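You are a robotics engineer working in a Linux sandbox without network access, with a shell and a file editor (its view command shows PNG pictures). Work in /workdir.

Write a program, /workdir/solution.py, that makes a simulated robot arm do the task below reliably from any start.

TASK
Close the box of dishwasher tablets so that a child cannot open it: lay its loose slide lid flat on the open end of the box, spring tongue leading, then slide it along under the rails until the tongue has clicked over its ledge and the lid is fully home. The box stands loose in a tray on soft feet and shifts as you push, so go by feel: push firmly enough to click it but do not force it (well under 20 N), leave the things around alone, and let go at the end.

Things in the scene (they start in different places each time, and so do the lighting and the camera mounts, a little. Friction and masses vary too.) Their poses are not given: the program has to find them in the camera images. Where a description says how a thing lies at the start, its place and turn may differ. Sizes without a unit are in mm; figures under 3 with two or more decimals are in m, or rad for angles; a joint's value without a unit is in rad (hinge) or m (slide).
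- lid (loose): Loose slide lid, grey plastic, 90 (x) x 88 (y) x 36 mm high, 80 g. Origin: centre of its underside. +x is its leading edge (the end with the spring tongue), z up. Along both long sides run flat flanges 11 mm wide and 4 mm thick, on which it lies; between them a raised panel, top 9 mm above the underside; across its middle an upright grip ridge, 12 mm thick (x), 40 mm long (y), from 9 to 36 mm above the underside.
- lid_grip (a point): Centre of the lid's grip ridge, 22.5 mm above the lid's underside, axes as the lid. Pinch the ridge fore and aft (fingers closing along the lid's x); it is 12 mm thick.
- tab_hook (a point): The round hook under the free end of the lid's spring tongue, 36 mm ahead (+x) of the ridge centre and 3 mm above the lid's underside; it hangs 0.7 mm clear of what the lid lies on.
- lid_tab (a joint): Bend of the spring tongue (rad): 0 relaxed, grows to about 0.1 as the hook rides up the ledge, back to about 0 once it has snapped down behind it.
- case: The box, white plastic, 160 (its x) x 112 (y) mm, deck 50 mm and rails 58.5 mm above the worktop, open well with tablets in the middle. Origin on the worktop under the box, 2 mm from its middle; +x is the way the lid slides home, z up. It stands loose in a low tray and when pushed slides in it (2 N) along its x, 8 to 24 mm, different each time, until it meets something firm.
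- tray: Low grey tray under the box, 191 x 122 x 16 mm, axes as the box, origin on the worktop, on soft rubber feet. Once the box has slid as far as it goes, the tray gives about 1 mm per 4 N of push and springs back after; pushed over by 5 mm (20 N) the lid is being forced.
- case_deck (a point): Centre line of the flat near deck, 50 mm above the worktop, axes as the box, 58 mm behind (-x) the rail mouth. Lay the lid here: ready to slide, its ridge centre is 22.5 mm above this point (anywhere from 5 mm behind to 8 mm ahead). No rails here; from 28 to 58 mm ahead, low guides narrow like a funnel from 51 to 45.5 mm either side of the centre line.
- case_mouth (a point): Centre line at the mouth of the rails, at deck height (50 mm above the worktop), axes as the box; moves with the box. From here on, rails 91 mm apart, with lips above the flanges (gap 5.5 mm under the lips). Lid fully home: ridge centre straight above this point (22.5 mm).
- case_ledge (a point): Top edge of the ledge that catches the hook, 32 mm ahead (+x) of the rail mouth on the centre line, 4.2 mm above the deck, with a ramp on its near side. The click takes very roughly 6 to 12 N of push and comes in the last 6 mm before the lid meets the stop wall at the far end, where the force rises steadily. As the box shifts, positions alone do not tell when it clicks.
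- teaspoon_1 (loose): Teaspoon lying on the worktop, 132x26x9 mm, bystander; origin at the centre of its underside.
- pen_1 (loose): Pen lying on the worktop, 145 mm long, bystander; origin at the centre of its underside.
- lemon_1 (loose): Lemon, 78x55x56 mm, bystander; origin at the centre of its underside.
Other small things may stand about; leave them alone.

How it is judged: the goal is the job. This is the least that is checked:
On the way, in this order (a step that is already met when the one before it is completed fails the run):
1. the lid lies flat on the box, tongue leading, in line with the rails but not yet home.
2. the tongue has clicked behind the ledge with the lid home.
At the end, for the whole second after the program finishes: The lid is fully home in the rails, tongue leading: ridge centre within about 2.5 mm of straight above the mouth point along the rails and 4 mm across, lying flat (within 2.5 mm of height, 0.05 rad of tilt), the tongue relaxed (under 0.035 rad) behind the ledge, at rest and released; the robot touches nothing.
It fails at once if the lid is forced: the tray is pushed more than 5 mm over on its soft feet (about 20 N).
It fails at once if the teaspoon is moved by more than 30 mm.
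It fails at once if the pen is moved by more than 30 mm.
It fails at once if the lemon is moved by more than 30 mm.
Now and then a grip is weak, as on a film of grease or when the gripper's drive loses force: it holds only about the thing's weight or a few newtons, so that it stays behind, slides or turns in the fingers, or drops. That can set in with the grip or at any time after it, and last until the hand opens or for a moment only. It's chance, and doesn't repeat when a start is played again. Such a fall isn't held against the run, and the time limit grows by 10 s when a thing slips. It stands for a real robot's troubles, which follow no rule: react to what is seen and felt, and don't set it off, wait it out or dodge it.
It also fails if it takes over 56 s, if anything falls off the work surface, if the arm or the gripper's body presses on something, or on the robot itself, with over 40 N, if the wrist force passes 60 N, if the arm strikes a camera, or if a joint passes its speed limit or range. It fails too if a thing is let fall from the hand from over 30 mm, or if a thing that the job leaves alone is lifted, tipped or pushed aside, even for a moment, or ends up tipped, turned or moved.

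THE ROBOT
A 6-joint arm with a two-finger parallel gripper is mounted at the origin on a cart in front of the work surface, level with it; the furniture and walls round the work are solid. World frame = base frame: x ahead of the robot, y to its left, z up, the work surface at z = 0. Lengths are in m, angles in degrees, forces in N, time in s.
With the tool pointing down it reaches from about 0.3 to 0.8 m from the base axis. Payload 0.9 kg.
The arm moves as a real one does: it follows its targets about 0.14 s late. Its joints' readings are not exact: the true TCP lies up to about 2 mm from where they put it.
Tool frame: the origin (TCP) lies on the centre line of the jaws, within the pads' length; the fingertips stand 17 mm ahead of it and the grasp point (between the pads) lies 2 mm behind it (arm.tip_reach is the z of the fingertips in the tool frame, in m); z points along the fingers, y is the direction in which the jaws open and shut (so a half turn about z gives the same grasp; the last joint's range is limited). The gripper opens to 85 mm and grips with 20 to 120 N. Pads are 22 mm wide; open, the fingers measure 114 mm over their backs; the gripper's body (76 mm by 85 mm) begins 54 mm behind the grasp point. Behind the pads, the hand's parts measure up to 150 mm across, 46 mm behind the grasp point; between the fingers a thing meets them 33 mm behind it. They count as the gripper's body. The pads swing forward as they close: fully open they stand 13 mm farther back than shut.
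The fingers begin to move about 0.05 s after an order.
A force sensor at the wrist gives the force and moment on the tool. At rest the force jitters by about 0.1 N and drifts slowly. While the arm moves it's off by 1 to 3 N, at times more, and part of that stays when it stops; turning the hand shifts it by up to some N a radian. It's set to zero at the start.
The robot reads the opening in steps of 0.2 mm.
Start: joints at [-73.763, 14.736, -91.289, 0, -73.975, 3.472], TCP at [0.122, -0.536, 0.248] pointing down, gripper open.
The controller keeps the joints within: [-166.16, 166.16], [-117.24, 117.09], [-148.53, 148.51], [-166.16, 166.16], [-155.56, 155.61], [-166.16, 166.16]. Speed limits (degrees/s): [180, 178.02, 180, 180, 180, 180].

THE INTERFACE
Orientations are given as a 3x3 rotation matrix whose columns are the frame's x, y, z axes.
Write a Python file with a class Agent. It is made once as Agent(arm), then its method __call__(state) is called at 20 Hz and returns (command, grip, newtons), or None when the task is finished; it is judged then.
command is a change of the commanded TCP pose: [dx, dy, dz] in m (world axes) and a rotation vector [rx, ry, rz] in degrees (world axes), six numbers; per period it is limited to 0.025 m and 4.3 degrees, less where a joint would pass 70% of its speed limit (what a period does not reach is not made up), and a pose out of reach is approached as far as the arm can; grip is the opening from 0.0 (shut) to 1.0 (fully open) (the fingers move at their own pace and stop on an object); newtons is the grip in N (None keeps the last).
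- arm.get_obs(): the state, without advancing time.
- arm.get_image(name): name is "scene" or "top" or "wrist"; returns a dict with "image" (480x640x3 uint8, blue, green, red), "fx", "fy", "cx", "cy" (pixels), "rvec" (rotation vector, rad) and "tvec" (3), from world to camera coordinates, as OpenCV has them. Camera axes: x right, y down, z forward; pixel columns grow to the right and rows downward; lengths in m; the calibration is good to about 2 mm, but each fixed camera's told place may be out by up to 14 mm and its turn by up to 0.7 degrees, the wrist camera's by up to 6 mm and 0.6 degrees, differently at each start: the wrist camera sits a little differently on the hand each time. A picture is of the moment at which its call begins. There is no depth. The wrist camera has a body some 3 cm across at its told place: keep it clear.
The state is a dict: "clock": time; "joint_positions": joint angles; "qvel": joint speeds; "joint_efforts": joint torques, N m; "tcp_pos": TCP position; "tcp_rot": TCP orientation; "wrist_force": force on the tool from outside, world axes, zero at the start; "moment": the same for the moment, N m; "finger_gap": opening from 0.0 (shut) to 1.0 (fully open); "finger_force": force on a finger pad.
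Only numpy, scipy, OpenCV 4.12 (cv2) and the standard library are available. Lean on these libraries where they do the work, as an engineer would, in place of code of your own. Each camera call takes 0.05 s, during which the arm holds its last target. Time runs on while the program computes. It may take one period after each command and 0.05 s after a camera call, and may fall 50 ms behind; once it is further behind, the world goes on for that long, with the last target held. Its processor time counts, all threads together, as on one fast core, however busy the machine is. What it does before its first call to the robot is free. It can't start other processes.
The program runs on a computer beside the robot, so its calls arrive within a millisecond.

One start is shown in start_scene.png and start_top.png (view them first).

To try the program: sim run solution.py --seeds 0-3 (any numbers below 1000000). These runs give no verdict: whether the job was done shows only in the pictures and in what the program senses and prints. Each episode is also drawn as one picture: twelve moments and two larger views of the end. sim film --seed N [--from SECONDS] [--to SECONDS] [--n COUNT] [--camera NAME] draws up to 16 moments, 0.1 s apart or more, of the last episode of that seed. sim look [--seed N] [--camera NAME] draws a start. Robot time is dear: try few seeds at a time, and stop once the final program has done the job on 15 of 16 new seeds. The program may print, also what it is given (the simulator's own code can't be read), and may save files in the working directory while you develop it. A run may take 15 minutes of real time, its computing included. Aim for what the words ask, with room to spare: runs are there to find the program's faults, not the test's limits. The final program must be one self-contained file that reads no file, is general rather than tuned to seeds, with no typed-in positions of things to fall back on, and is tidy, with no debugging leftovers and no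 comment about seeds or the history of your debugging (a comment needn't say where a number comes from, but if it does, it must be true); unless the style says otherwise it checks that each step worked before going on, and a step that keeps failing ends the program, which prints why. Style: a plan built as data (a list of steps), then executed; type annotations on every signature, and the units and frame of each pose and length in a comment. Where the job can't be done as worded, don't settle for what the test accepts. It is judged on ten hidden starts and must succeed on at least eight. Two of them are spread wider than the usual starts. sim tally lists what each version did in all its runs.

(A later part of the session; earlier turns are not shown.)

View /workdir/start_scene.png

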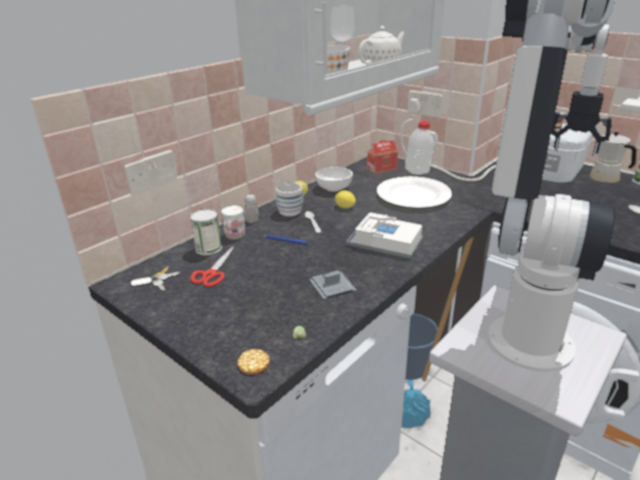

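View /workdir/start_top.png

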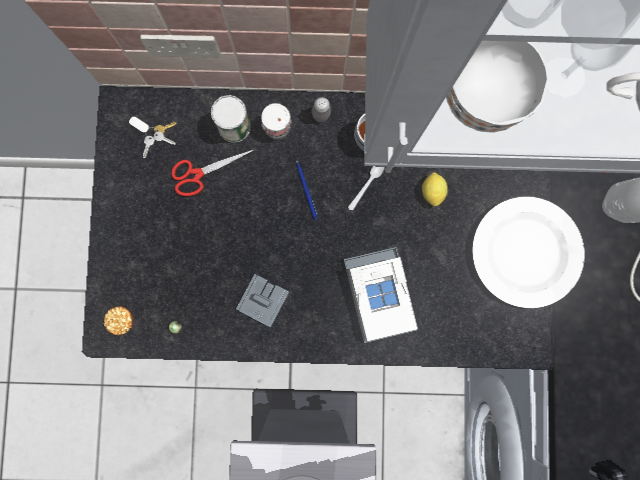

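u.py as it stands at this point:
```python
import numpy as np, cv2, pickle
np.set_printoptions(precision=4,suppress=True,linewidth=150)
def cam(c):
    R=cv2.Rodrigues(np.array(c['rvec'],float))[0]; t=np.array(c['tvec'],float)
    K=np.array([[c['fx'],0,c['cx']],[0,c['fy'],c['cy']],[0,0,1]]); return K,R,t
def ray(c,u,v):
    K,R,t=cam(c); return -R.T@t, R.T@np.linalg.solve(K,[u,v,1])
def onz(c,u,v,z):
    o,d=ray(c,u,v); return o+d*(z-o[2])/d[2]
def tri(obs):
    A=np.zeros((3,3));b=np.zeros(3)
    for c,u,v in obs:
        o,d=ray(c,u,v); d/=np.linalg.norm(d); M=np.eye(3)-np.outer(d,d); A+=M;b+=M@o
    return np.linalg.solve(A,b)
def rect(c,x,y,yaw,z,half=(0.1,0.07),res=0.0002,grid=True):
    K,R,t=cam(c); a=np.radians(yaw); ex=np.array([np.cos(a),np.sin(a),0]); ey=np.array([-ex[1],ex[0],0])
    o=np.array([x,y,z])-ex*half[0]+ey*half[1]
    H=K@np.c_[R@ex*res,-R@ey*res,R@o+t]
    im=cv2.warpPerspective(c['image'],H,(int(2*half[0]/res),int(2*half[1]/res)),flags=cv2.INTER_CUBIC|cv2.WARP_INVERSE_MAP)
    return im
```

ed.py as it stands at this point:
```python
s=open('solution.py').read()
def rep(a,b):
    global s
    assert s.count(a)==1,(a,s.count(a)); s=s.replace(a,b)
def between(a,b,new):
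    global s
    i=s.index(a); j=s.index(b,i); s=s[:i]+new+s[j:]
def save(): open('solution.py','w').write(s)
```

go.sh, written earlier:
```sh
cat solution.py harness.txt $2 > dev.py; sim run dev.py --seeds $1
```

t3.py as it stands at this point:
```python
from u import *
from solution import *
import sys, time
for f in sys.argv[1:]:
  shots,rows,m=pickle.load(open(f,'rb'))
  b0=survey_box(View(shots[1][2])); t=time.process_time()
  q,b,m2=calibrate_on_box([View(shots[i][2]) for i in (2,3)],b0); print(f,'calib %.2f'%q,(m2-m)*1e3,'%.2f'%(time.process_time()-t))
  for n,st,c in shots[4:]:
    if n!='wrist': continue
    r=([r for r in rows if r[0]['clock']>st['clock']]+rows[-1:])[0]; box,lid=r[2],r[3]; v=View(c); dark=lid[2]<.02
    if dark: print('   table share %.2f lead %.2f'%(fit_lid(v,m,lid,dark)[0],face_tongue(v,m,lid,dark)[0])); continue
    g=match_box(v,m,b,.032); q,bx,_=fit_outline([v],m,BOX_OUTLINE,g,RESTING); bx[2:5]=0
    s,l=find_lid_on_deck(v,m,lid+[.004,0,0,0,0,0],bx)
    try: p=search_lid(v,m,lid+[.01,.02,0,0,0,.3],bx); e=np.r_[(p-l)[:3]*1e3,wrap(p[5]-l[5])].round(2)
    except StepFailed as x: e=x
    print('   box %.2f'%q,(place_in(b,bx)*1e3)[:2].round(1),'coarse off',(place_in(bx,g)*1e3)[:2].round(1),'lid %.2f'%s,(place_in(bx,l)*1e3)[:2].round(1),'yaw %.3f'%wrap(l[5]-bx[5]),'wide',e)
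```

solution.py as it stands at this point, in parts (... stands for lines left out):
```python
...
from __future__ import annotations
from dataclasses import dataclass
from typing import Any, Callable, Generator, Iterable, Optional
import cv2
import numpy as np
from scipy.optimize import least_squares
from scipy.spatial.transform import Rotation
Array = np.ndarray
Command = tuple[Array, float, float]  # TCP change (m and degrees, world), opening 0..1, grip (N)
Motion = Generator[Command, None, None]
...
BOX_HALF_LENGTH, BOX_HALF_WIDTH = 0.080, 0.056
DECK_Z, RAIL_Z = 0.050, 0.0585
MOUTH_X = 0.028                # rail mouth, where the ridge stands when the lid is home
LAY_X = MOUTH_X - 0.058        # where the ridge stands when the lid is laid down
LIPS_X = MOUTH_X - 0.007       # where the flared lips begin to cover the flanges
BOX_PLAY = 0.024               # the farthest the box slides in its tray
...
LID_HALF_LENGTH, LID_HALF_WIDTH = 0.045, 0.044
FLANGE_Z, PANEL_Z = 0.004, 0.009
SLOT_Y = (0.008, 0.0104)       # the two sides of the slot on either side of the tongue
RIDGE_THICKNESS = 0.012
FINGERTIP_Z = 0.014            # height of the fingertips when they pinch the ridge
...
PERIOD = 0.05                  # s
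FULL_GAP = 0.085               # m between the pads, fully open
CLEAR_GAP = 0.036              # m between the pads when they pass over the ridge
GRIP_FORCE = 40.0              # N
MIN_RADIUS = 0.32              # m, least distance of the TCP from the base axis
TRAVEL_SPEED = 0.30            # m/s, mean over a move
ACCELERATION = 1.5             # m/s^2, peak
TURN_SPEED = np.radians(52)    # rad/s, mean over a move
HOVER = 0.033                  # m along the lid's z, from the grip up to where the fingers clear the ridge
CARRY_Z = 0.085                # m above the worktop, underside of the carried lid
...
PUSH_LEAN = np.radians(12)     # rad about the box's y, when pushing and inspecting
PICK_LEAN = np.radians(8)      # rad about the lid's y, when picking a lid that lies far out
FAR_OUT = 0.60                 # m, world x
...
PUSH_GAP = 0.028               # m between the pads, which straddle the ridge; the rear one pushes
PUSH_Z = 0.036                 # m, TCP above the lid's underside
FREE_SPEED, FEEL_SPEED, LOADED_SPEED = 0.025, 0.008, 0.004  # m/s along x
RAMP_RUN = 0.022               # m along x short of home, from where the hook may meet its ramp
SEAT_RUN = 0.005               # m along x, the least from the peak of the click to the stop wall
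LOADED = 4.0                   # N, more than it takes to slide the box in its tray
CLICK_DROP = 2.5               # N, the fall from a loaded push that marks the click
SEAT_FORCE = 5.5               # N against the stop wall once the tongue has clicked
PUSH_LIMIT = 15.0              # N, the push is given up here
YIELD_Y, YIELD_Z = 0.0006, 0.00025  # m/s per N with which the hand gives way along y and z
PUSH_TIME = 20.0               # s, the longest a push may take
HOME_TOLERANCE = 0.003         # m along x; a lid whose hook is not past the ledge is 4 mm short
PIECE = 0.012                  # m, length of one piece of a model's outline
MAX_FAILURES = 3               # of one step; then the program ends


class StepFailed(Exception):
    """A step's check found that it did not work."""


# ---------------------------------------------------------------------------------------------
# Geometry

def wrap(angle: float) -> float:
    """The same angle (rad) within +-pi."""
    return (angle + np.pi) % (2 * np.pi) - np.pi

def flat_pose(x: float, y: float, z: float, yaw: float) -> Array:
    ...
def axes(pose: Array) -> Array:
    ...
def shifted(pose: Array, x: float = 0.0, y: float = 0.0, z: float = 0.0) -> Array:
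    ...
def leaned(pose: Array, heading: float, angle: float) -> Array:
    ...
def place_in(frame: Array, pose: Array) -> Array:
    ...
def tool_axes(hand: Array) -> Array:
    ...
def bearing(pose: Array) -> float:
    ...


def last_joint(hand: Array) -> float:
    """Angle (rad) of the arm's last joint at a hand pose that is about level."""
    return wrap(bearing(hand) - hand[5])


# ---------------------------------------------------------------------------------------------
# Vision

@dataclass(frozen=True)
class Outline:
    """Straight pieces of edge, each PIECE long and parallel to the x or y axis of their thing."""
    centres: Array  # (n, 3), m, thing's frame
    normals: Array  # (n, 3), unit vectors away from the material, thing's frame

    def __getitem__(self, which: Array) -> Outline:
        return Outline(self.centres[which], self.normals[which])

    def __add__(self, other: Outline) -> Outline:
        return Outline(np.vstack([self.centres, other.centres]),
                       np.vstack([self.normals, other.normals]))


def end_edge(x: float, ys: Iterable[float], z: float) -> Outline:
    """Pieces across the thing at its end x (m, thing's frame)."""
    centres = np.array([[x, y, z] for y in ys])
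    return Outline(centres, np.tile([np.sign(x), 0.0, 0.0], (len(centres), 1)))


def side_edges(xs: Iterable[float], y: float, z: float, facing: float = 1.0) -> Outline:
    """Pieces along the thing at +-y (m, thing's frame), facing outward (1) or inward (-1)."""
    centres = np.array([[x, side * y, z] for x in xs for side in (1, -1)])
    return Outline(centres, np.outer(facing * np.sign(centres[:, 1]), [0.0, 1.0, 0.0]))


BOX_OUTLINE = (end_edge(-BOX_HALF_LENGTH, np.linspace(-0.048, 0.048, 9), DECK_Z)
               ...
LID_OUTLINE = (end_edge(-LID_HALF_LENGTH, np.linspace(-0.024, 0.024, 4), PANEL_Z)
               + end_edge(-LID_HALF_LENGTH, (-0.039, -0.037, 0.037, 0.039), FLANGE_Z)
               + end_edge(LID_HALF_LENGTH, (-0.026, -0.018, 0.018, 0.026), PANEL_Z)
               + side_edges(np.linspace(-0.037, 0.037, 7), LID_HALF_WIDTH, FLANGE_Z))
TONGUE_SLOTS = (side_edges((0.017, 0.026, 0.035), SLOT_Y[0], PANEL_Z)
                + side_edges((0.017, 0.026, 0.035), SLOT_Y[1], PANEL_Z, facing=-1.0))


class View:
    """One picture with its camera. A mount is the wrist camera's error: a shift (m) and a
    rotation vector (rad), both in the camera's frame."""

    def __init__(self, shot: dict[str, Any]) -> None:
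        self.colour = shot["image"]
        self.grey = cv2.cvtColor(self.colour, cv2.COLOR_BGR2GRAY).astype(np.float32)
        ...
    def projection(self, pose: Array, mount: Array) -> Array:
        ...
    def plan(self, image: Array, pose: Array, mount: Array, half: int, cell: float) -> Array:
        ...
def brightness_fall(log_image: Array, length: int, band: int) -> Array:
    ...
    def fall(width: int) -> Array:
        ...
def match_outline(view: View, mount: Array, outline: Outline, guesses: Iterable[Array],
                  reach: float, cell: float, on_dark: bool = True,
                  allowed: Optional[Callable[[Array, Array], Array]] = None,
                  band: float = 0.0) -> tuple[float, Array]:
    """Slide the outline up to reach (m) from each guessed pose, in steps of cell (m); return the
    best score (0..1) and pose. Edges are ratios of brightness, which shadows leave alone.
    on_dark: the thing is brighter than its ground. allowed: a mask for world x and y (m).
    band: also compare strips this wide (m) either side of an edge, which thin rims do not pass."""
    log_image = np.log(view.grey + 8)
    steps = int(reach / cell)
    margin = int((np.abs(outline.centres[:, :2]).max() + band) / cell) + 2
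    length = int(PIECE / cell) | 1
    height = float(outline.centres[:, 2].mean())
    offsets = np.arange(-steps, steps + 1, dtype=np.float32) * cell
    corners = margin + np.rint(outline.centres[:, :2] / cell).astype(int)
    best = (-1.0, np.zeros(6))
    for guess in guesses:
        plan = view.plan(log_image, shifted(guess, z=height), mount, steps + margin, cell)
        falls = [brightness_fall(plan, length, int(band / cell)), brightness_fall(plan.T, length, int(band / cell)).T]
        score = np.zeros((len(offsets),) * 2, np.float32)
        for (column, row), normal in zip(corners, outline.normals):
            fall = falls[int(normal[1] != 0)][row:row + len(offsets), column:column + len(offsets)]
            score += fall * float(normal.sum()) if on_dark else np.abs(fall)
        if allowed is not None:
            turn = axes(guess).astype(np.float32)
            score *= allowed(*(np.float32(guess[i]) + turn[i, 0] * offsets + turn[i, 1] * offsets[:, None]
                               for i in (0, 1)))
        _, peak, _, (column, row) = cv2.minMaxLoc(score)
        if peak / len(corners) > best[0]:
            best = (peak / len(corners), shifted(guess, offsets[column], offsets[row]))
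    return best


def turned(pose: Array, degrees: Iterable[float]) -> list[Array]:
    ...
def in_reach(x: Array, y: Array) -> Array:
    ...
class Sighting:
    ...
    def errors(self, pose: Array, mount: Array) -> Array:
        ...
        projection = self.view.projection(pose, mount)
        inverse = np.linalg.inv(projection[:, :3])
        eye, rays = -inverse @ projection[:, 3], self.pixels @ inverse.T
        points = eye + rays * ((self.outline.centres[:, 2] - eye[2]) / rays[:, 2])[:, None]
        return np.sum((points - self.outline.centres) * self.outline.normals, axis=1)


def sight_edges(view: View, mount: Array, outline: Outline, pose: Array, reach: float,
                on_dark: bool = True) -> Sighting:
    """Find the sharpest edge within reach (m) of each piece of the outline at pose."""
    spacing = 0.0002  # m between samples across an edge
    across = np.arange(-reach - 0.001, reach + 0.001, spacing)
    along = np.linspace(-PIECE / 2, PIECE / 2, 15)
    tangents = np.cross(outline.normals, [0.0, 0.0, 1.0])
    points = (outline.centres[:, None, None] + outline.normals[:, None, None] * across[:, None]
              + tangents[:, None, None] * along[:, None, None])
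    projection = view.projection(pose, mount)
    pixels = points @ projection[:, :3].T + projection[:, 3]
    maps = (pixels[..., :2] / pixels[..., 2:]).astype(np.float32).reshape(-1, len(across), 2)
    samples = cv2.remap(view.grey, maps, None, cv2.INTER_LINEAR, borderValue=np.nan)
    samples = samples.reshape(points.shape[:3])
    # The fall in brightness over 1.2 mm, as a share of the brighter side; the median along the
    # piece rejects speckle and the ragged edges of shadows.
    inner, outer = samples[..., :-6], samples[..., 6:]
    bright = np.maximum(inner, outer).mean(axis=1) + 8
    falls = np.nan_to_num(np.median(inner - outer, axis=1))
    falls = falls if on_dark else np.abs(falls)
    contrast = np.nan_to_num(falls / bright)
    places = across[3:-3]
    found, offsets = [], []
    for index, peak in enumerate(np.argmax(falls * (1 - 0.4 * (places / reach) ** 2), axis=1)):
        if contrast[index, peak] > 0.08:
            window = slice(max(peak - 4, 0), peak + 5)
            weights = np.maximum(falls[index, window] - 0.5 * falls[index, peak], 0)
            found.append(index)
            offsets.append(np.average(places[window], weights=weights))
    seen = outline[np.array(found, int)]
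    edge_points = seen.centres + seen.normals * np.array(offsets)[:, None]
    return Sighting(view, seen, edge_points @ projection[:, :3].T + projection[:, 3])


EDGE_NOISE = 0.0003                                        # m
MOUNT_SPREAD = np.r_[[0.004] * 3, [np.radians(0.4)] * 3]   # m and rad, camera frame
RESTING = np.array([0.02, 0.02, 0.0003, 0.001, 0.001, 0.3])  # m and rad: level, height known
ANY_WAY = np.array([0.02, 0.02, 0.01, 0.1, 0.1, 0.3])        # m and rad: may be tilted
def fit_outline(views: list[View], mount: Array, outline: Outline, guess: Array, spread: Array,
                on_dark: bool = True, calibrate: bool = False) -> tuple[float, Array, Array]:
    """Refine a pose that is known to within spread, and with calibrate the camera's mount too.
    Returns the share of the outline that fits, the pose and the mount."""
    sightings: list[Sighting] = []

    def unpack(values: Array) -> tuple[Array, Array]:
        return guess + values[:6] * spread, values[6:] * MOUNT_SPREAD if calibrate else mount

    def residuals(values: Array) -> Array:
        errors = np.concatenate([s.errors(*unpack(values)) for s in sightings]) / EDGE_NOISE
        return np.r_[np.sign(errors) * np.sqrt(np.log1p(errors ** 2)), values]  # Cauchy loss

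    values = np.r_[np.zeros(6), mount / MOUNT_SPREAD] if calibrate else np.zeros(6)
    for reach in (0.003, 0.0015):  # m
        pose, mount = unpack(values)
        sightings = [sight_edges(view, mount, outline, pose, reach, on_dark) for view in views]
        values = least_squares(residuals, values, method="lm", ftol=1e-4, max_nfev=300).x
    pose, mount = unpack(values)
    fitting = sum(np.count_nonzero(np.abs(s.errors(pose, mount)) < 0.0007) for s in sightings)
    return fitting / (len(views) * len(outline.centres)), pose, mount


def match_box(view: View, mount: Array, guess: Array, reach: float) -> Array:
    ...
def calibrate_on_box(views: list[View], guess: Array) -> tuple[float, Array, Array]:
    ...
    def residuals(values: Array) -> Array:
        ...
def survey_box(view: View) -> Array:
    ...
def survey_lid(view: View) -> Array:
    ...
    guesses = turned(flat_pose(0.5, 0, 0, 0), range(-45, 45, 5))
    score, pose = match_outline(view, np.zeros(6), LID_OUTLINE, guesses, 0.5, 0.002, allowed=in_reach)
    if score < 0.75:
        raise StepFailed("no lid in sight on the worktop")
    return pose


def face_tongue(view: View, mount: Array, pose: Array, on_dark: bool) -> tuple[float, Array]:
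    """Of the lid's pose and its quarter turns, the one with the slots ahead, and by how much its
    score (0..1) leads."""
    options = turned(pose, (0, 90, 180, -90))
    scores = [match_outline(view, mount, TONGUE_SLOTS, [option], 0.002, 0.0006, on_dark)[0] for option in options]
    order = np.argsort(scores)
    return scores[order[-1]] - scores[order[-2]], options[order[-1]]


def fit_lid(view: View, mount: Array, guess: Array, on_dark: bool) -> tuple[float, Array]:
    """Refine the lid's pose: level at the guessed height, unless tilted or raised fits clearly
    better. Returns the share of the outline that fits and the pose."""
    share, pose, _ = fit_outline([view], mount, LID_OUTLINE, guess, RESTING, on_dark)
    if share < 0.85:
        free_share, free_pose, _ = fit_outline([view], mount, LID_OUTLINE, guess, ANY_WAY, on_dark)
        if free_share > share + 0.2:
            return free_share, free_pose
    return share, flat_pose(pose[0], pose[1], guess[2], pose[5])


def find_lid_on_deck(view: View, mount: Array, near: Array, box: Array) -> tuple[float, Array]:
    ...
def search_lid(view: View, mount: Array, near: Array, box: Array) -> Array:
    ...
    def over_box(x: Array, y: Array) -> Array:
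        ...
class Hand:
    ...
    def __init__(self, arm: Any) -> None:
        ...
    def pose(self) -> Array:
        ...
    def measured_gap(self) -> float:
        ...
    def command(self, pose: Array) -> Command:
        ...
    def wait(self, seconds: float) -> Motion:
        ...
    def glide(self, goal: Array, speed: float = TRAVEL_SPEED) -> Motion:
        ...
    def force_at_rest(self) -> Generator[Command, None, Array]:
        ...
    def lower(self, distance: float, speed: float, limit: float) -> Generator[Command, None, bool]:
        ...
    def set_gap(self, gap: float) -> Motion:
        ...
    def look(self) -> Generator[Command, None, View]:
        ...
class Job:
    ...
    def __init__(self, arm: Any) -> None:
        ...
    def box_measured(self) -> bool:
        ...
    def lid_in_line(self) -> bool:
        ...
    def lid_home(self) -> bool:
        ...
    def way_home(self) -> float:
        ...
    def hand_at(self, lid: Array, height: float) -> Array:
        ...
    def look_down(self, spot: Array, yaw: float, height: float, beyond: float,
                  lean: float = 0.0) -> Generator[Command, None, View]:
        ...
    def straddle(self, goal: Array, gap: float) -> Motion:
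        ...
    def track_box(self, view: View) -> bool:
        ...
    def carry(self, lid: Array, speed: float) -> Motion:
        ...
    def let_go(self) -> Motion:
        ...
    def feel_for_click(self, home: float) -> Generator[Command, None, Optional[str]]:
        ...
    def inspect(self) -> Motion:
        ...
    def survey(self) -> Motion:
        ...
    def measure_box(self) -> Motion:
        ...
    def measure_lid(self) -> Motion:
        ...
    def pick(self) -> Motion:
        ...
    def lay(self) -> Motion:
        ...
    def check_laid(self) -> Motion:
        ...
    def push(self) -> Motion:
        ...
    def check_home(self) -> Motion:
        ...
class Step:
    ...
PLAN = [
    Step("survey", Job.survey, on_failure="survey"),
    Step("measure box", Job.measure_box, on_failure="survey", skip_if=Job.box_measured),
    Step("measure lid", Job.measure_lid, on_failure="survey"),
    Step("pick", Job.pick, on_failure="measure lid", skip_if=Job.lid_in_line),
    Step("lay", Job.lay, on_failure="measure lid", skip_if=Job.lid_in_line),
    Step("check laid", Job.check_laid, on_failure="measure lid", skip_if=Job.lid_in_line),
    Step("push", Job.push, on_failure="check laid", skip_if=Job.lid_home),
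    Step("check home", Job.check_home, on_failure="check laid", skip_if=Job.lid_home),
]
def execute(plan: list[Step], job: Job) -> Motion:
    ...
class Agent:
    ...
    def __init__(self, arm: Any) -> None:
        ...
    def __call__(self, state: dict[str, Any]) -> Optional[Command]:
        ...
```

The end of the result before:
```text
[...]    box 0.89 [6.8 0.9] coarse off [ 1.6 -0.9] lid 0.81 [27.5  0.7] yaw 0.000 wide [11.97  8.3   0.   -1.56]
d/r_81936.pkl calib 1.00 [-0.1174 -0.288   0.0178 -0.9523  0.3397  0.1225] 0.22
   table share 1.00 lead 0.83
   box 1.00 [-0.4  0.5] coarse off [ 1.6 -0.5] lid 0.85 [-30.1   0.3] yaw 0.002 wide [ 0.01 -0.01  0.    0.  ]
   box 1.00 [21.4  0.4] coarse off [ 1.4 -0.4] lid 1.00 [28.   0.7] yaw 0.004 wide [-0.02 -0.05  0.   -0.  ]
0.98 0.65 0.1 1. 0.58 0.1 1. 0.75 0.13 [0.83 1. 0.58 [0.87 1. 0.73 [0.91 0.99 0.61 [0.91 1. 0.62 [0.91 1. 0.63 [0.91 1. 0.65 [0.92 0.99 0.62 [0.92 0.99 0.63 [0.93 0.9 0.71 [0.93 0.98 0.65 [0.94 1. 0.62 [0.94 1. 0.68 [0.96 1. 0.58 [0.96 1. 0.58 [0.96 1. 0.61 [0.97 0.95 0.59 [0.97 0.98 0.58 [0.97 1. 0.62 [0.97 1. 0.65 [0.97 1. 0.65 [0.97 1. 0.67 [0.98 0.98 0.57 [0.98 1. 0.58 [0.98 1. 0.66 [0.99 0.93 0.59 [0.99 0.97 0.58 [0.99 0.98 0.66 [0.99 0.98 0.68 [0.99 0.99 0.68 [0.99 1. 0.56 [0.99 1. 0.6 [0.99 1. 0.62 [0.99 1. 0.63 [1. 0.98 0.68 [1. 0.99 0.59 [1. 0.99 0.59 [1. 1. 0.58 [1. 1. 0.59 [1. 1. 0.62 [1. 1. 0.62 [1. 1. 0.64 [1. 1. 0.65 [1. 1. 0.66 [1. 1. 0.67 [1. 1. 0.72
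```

```bash
cd /workdir; cat > ov2.py <<'E'
from u import *
from solution import *
import sys
shots,rows,m=pickle.load(open(sys.argv[1],'rb'))
q,b,m=calibrate_on_box([View(shots[i][2]) for i in (2,3)],survey_box(View(shots[1][2])))
tiles=[]
for i in (2,3,5,6):
    v=View(shots[i][2]); bx=b
    if i>3: bx=fit_outline([v],m,BOX_OUTLINE,match_box(v,m,b,.032),RESTING)[1]
    s=sight_edges(v,m,BOX_OUTLINE,bx,.0015); print((s.errors(bx,m)*1e3).round(1))
    im=cv2.resize(v.colour,None,fx=2,fy=2,interpolation=cv2.INTER_CUBIC)
    for p in s.pixels: cv2.circle(im,tuple(np.rint(p[:2]/p[2]*2+.5).astype(int)),2,(0,0,255),-1)
    c=int(np.mean(s.pixels[:,0]/s.pixels[:,2])*2); c=min(max(c,420),860); tiles.append(im[:700,c-420:c+420])
cv2.imwrite('m1.png',np.vstack([np.hstack(tiles[:2]),np.hstack(tiles[2:])]))
E
python3 ov2.py d/r_14488.pkl
```

View /workdir/m1.png

```text
[-0.2 -0.2 -0.2 -0.1 -0.1 -0.1 -0.1 -0.1 -0.  -0.2 -0.2 -0.2 -0.2 -0.2 -0.1 -0.2  0.  -0.  -0.  -0.  -0.  -0.  -0.2 -0.   0.1  0.   0.1  0.   0.1
  0.   0.1  0.1  0.   0.1  0. ]
[ 0.3  0.3  0.3  0.2  0.1  0.1  0.1 -0.1 -0.2  0.   0.3  0.2  0.1  0.1  0.1  0.1  0.  -0.1 -0.1 -0.  -0.1 -0.2 -0.1 -0.2 -0.1  0.1  0.2  0.1  0.2
  0.3  0.1  0.3  0.1  0.2  0.1  0.1]
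[ 0.   0.2  0.2  0.3  0.1 -0.1 -0.1 -0.2 -0.3  0.2  0.2  0.1  0.  -0.  -0.  -0.1 -0.1 -0.2 -0.2 -0.4 -0.2 -0.4 -0.2 -0.3 -0.2 -0.4 -0.  -0.   0.
  0.1  0.1  0.1  0.2  0.1  0.2  0.1  0.1  0.2]
[ 0.3 -0.7 -0.8 -0.1 -0.   0.  -0.8 -0.8 -0.1  0.2  0.   0.1 -0.  -0.1 -0.1 -0.2 -0.2 -0.3 -0.1 -0.4 -0.1 -0.3 -0.1 -0.4 -0.1 -0.3  0.   0.   0.
  0.1  0.2  0.3  0.1  0.2  0.2  0.2  0.1  0.2]
```

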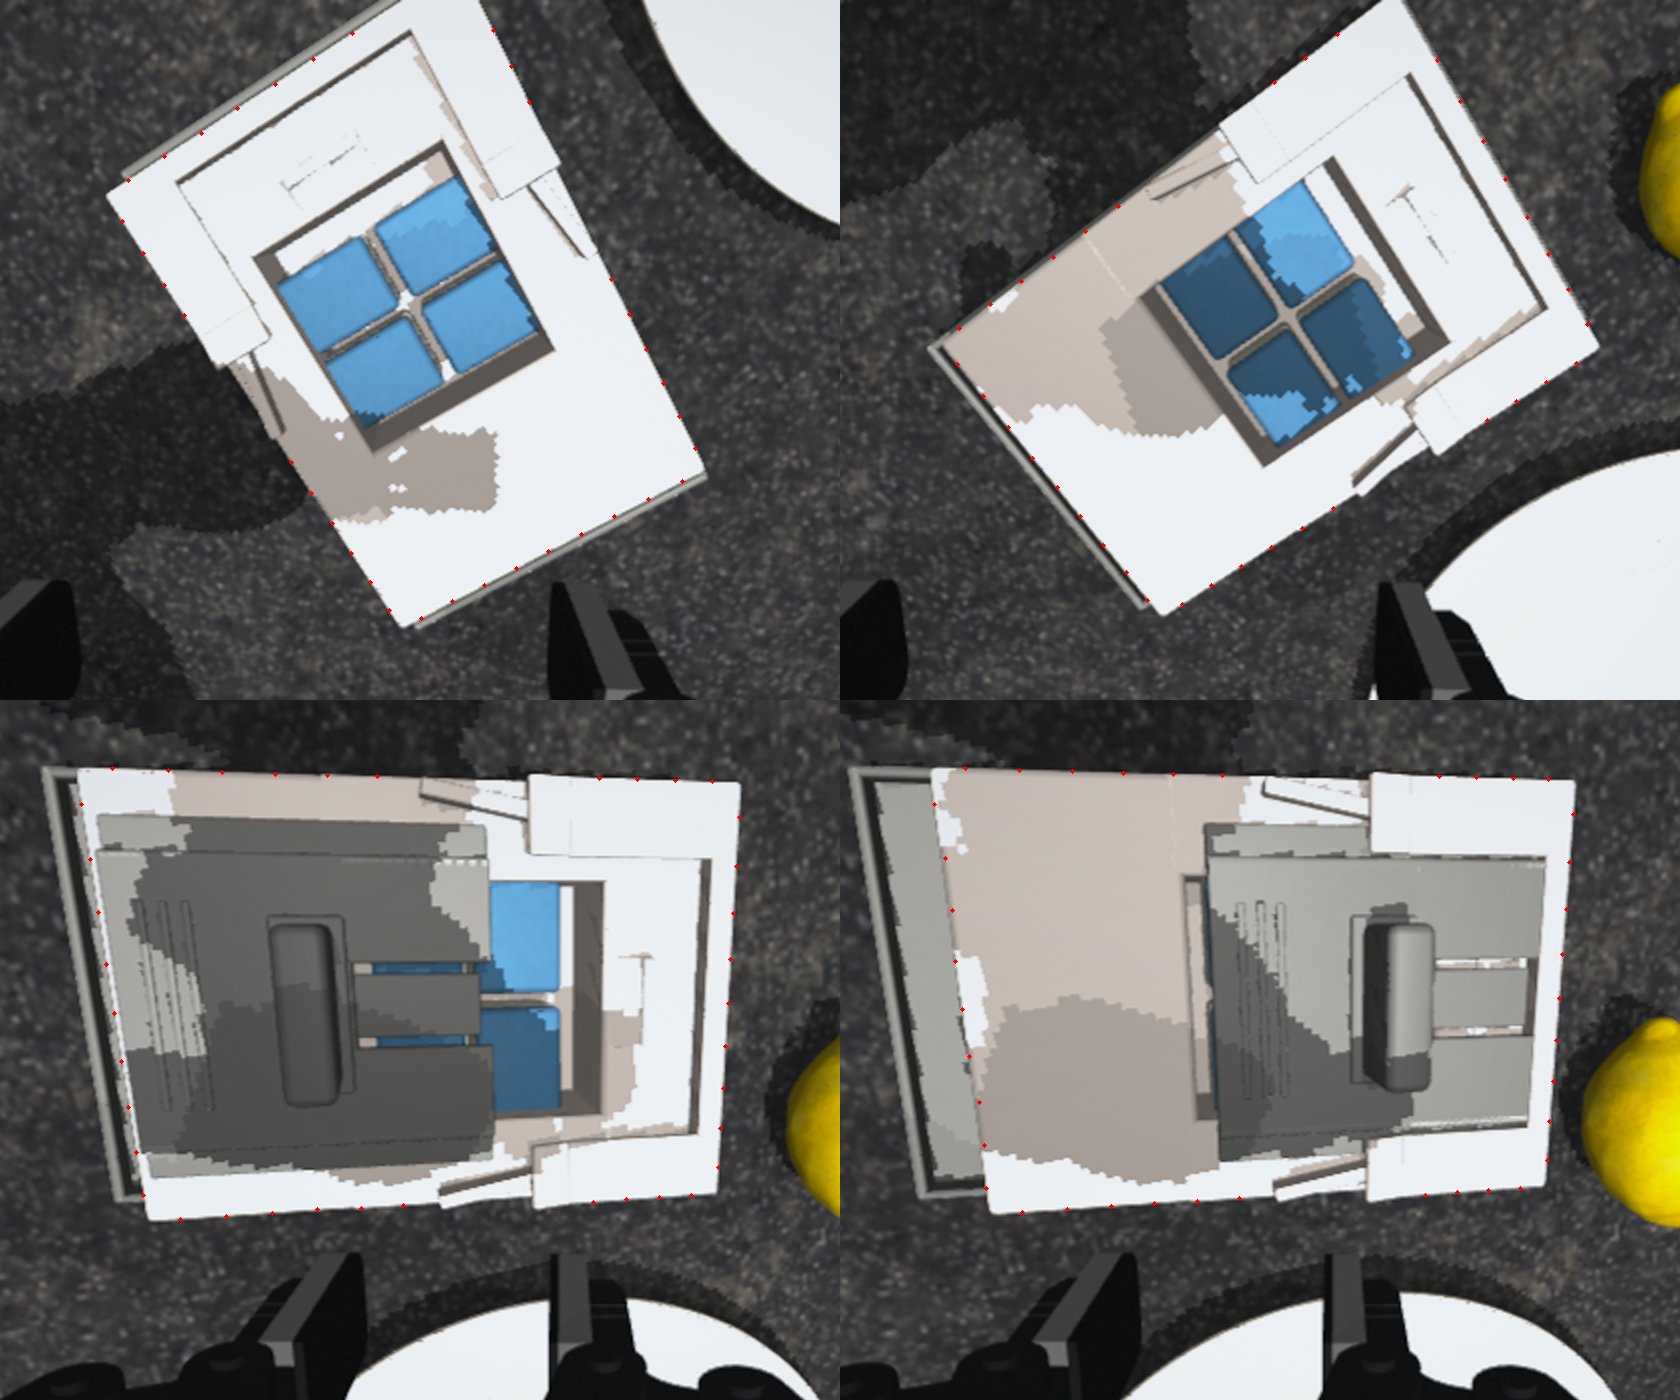

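```bash
cd /workdir; python3 - <<'E'
from ed import *
rep("# (n, 3), unit vectors away from the material, thing's frame","# (n, 3), unit vectors from the bright side to the dark side, thing's frame")
between("def end_edge(","def side_edges",'''def end_edge(x: float, ys: Iterable[float], z: float) -> Outline:
    """Pieces across the thing at its end x (m, thing's frame), facing outward."""
    centres = np.array([[x, y, z] for y in ys])
    return Outline(centres, np.tile([np.sign(x), 0.0, 0.0], (len(centres), 1)))


''')
rep('''    def __getitem__(''','''    def __neg__(self) -> Outline:
        return Outline(self.centres, -self.normals)

    def __getitem__(''')
between("def side_edges(","class View",'''def side_edges(xs: Iterable[float], y: float, z: float) -> Outline:
    """Pieces along the thing at +-y (m, thing's frame), facing outward."""
    centres = np.array([[x, side * y, z] for x in xs for side in (1, -1)])
    return Outline(centres, np.outer(np.sign(centres[:, 1]), [0.0, 1.0, 0.0]))


BOX_OUTLINE = (end_edge(-BOX_HALF_LENGTH, np.linspace(-0.048, 0.048, 9), DECK_Z)
               + end_edge(BOX_HALF_LENGTH, np.linspace(-0.048, 0.048, 9), RAIL_Z)
               + side_edges(np.linspace(-0.072, -0.012, 6), BOX_HALF_WIDTH, DECK_Z)
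               + side_edges(np.linspace(0.042, 0.072, 4), BOX_HALF_WIDTH, RAIL_Z))
LID_OUTLINE = (end_edge(-LID_HALF_LENGTH, np.linspace(-0.026, 0.026, 6), PANEL_Z)
               + end_edge(LID_HALF_LENGTH, (-0.026, -0.018, 0.018, 0.026), PANEL_Z)
               + side_edges(np.linspace(-0.037, 0.037, 7), LID_HALF_WIDTH, FLANGE_Z))
TONGUE_SLOTS = (side_edges((0.017, 0.026, 0.035), SLOT_Y[0], PANEL_Z)
                + -side_edges((0.017, 0.026, 0.035), SLOT_Y[1], PANEL_Z))
# On the box the lid is the darker thing, and the ends of its flanges count most: unlike its panel
# they never lie over the well.
LID_ON_BOX = -(end_edge(-LID_HALF_LENGTH, (-0.02, 0.0, 0.02), PANEL_Z)
               + end_edge(LID_HALF_LENGTH, (-0.022, 0.022), PANEL_Z)
               + end_edge(-LID_HALF_LENGTH, (-0.039, -0.037, 0.037, 0.039), FLANGE_Z)
               + end_edge(LID_HALF_LENGTH, (-0.039, -0.037, 0.037, 0.039), FLANGE_Z)
               + side_edges(np.linspace(-0.037, 0.037, 7), LID_HALF_WIDTH, FLANGE_Z))


''')
rep('''                  reach: float, cell: float, on_dark: bool = True,
                  allowed: Optional[Callable[[Array, Array], Array]] = None,
''','''                  reach: float, cell: float, allowed: Optional[Callable[[Array, Array], Array]] = None,
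''')
rep("on_dark: the thing is brighter than its ground. allowed: a mask for world x and y (m).","allowed: a mask, from world x and y (m), of where the thing can be.")
rep("fall * float(normal.sum()) if on_dark else np.abs(fall)","fall * float(normal.sum())")
rep("pose: Array, reach: float,\n                on_dark: bool = True) -> Sighting","pose: Array, reach: float) -> Sighting")
rep("    falls = falls if on_dark else np.abs(falls)\n","")
rep("on_dark: bool = True, calibrate","calibrate")
rep("pose, reach, on_dark) for","pose, reach) for")
rep("pose: Array, on_dark: bool) -> tuple[float, Array]:\n    \"\"\"Of the","pose: Array) -> tuple[float, Array]:\n    \"\"\"Of the")
rep("0.0006, on_dark)","0.0006)")
between("def fit_lid(","# -----------------------------------------",'''def fit_lid(view: View, mount: Array, outline: Outline, guess: Array) -> tuple[float, Array]:
    """Refine the lid's pose: level at the guessed height, unless tilted or raised fits clearly
    better. Returns the share of the outline that fits and the pose."""
    share, pose, _ = fit_outline([view], mount, outline, guess, RESTING)
    if share < 0.8:
        free_share, free_pose, _ = fit_outline([view], mount, outline, guess, ANY_WAY)
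        if free_share > share + 0.2:
            return free_share, free_pose
    return share, flat_pose(pose[0], pose[1], guess[2], pose[5])


def find_lid_on_deck(view: View, mount: Array, near: Array, box: Array) -> tuple[float, Array]:
    """The share of its outline that fits, and the pose, of a lid left flat on the box near a pose."""
    x = min(place_in(box, near)[0], MOUTH_X)  # m, box frame
    on_flange = LID_ON_BOX.centres[:, 2] == FLANGE_Z
    outline = LID_ON_BOX[~(on_flange & (x + LID_ON_BOX.centres[:, 0] > LIPS_X - PIECE / 4))]
    guesses = turned(shifted(box, x, 0, DECK_Z), range(-6, 7, 2))
    _, pose = match_outline(view, mount, outline, guesses, 0.015, 0.001)
    share, pose, _ = fit_outline([view], mount, outline, pose, RESTING)
    return share, flat_pose(pose[0], pose[1], DECK_Z, pose[5])


def search_lid(view: View, mount: Array, near: Array, box: Array) -> Array:
    """Pose of the lid within 0.08 m of a pose: on the worktop turned any way, or else on the box
    within 45 degrees of that pose's yaw."""
    def over_box(x: Array, y: Array) -> Array:
        (xx, xy, _), (yx, yy, _), _ = axes(box).T
        dx, dy = x - box[0], y - box[1]
        return (np.abs(xx * dx + xy * dy) < BOX_HALF_LENGTH) & (np.abs(yx * dx + yy * dy) < BOX_HALF_WIDTH)

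    def search(outline: Outline, z: float, allowed: Callable[[Array, Array], Array]) -> tuple[float, Array]:
        guesses = turned(flat_pose(near[0], near[1], z, near[5]), range(-45, 46, 3))
        _, pose = match_outline(view, mount, outline, guesses, 0.08, 0.0015, allowed)
        return fit_lid(view, mount, outline, pose)

    _, pose = search(LID_OUTLINE, 0.0, lambda x, y: ~over_box(x, y))
    lead, pose = face_tongue(view, mount, pose)
    share, pose = fit_lid(view, mount, LID_OUTLINE, pose)
    if lead > 0.3 and share > 0.55:
        return pose
    share, pose = search(LID_ON_BOX, DECK_Z, over_box)
    if share > 0.5 and over_box(pose[0], pose[1]):
        return pose
    raise StepFailed("no lid, right way up, in the wrist picture")


''')
save()
E
sed -i 's/fit_lid(v,m,lid,dark)/fit_lid(v,m,LID_OUTLINE,lid)/; s/face_tongue(v,m,lid,dark)/face_tongue(v,m,lid)/; s/  for n,st,c in shots\[4:\]:/  m=m2\n&/' t3.py
OMP_NUM_THREADS=1 python3 t3.py d/s2.pkl d/r_14488.pkl d/r_81936.pkl; sh go.sh 106-111
```

```text
d/s2.pkl calib 0.99 [-0.296  -0.1263  0.1257 -0.4488  1.232   0.4177] 0.29
   table share 1.00 lead 0.84
   box 1.00 [0.3 0.2] coarse off [ 0.9 -0.2] lid 0.83 [-29.9   0.2] yaw -0.005 wide [ 0.11 -0.03  0.    0.  ]
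   box 1.00 [14.4  0.2] coarse off [1.2 1. ] lid 0.93 [17.8 -0.1] yaw -0.005 wide [-0.15 -0.56  0.    0.  ]
   box 1.00 [14.3  0.3] coarse off [1.3 0.9] lid 0.47 [23.2  5.4] yaw 0.002 wide [ 4.49 -1.57  0.   -0.  ]
d/r_14488.pkl calib 0.93 [-1.1686  0.3806  0.3262  3.3782 -3.3474 -0.8743] 0.23
   table share 1.00 lead 0.84
   box 0.97 [-0.4  0.6] coarse off [ 0.4 -0.6] lid 0.96 [-31.1   1.5] yaw -0.006 wide [0. 0. 0. 0.]
   box 0.89 [8.9 0.5] coarse off [ 1.9 -0.5] lid 0.80 [27.3  0.7] yaw 0.001 wide no lid, right way up, in the wrist picture
d/r_81936.pkl calib 1.00 [-0.1174 -0.288   0.0178 -0.9523  0.3397  0.1225] 0.28
   table share 1.00 lead 0.83
   box 1.00 [-0.4  0.4] coarse off [ 1.6 -0.4] lid 0.87 [-29.9   0.3] yaw 0.003 wide [0.17 0.01 0.   0.  ]
   box 1.00 [21.4  0.4] coarse off [ 1.4 -0.4] lid 0.80 [27.4  0.7] yaw 0.003 wide no lid, right way up, in the wrist picture
seed 106: ran (29.56 s, 0.61 s of it while the program computed)
  peaks (forces smoothed over 0.04 s; joint_speed as a share of its limit): {'wrist_N': 7.09, 'joint_speed': 0.44}
  printed:
    Clicked at 5.7 N, seated with 5.8 N.
    The box is closed: lid seen 0.3 mm short of the stop wall.
    d/r_90150.pkl mount [ 0.0011  0.0016 -0.0008  0.0065 -0.0025 -0.0009] box [ 0.493 -0.191  0.     0.     0.    -0.034]
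seed 107: ran (34.42 s, 0.82 s of it while the program computed)
  peaks (forces smoothed over 0.04 s; joint_speed as a share of its limit): {'wrist_N': 13.27, 'joint_speed': 0.44}
  printed:
    11.0 s: 'pick' failed: the lid slipped out of the fingers.
    Clicked at 7.8 N, seated with 5.6 N.
    The box is closed: lid seen 0.7 mm short of the stop wall.
    d/r_41349.pkl mount [ 0.001   0.001   0.0031  0.0083  0.     -0.0001] box [0.538 0.102 0.    0.    0.    0.167]
seed 108: ran (32.17 s, 0.62 s of it while the program computed)
  peaks (forces smoothed over 0.04 s; joint_speed as a share of its limit): {'wrist_N': 7.46, 'joint_speed': 0.48}
  printed:
    Clicked at 6.4 N, seated with 5.9 N.
    The box is closed: lid seen 0.7 mm short of the stop wall.
    d/r_87321.pkl mount [-0.0016  0.0039  0.0055  0.0034  0.0061  0.0021] box [ 0.45   0.268  0.     0.     0.    -0.112]
seed 109: ran (30.82 s, 0.62 s of it while the program computed)
  peaks (forces smoothed over 0.04 s; joint_speed as a share of its limit): {'wrist_N': 7.81, 'joint_speed': 0.44}
  printed:
    Clicked at 7.5 N, seated with 6.1 N.
    The box is closed: lid seen 0.4 mm short of the stop wall.
    d/r_98327.pkl mount [0.006  0.0006 0.0005 0.0093 0.0033 0.0002] box [ 0.485 -0.244  0.     0.     0.    -0.128]
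seed 110: ran (37.85 s, 0.7 s of it while the program computed)
  peaks (forces smoothed over 0.04 s; joint_speed as a share of its limit): {'wrist_N': 7.41, 'joint_speed': 0.45}
  printed:
    11.3 s: 'pick' failed: the lid slipped out of the fingers.
    Clicked at 7.1 N, seated with 5.9 N.
    The box is closed: lid seen 0.9 mm short of the stop wall.
    d/r_40152.pkl mount [-0.001   0.0052 -0.0007  0.0066  0.0046  0.0015] box [ 0.5   -0.043  0.     0.     0.    -0.001]
seed 111: ran (32.09 s, 0.49 s of it while the program computed)
  peaks (forces smoothed over 0.04 s; joint_speed as a share of its limit): {'wrist_N': 7.95, 'joint_speed': 0.44}
  printed:
    Clicked at 7.6 N, seated with 5.7 N.
    The box is closed: lid seen 0.4 mm short of the stop wall.
    d/r_87600.pkl mount [0.0003 0.0035 0.0009 0.0083 0.0027 0.0008] box [0.507 0.23  0.    0.    0.    0.115]
seed 106 drawn, picture: /workdir/pics/film_17_106.png
seed 107 drawn, picture: /workdir/pics/film_17_107.png
seed 108 drawn, picture: /workdir/pics/film_17_108.png
seed 109 drawn, picture: /workdir/pics/film_17_109.png
seed 110 drawn, picture: /workdir/pics/film_17_110.png
seed 111 drawn, picture: /workdir/pics/film_17_111.png
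6 run
```

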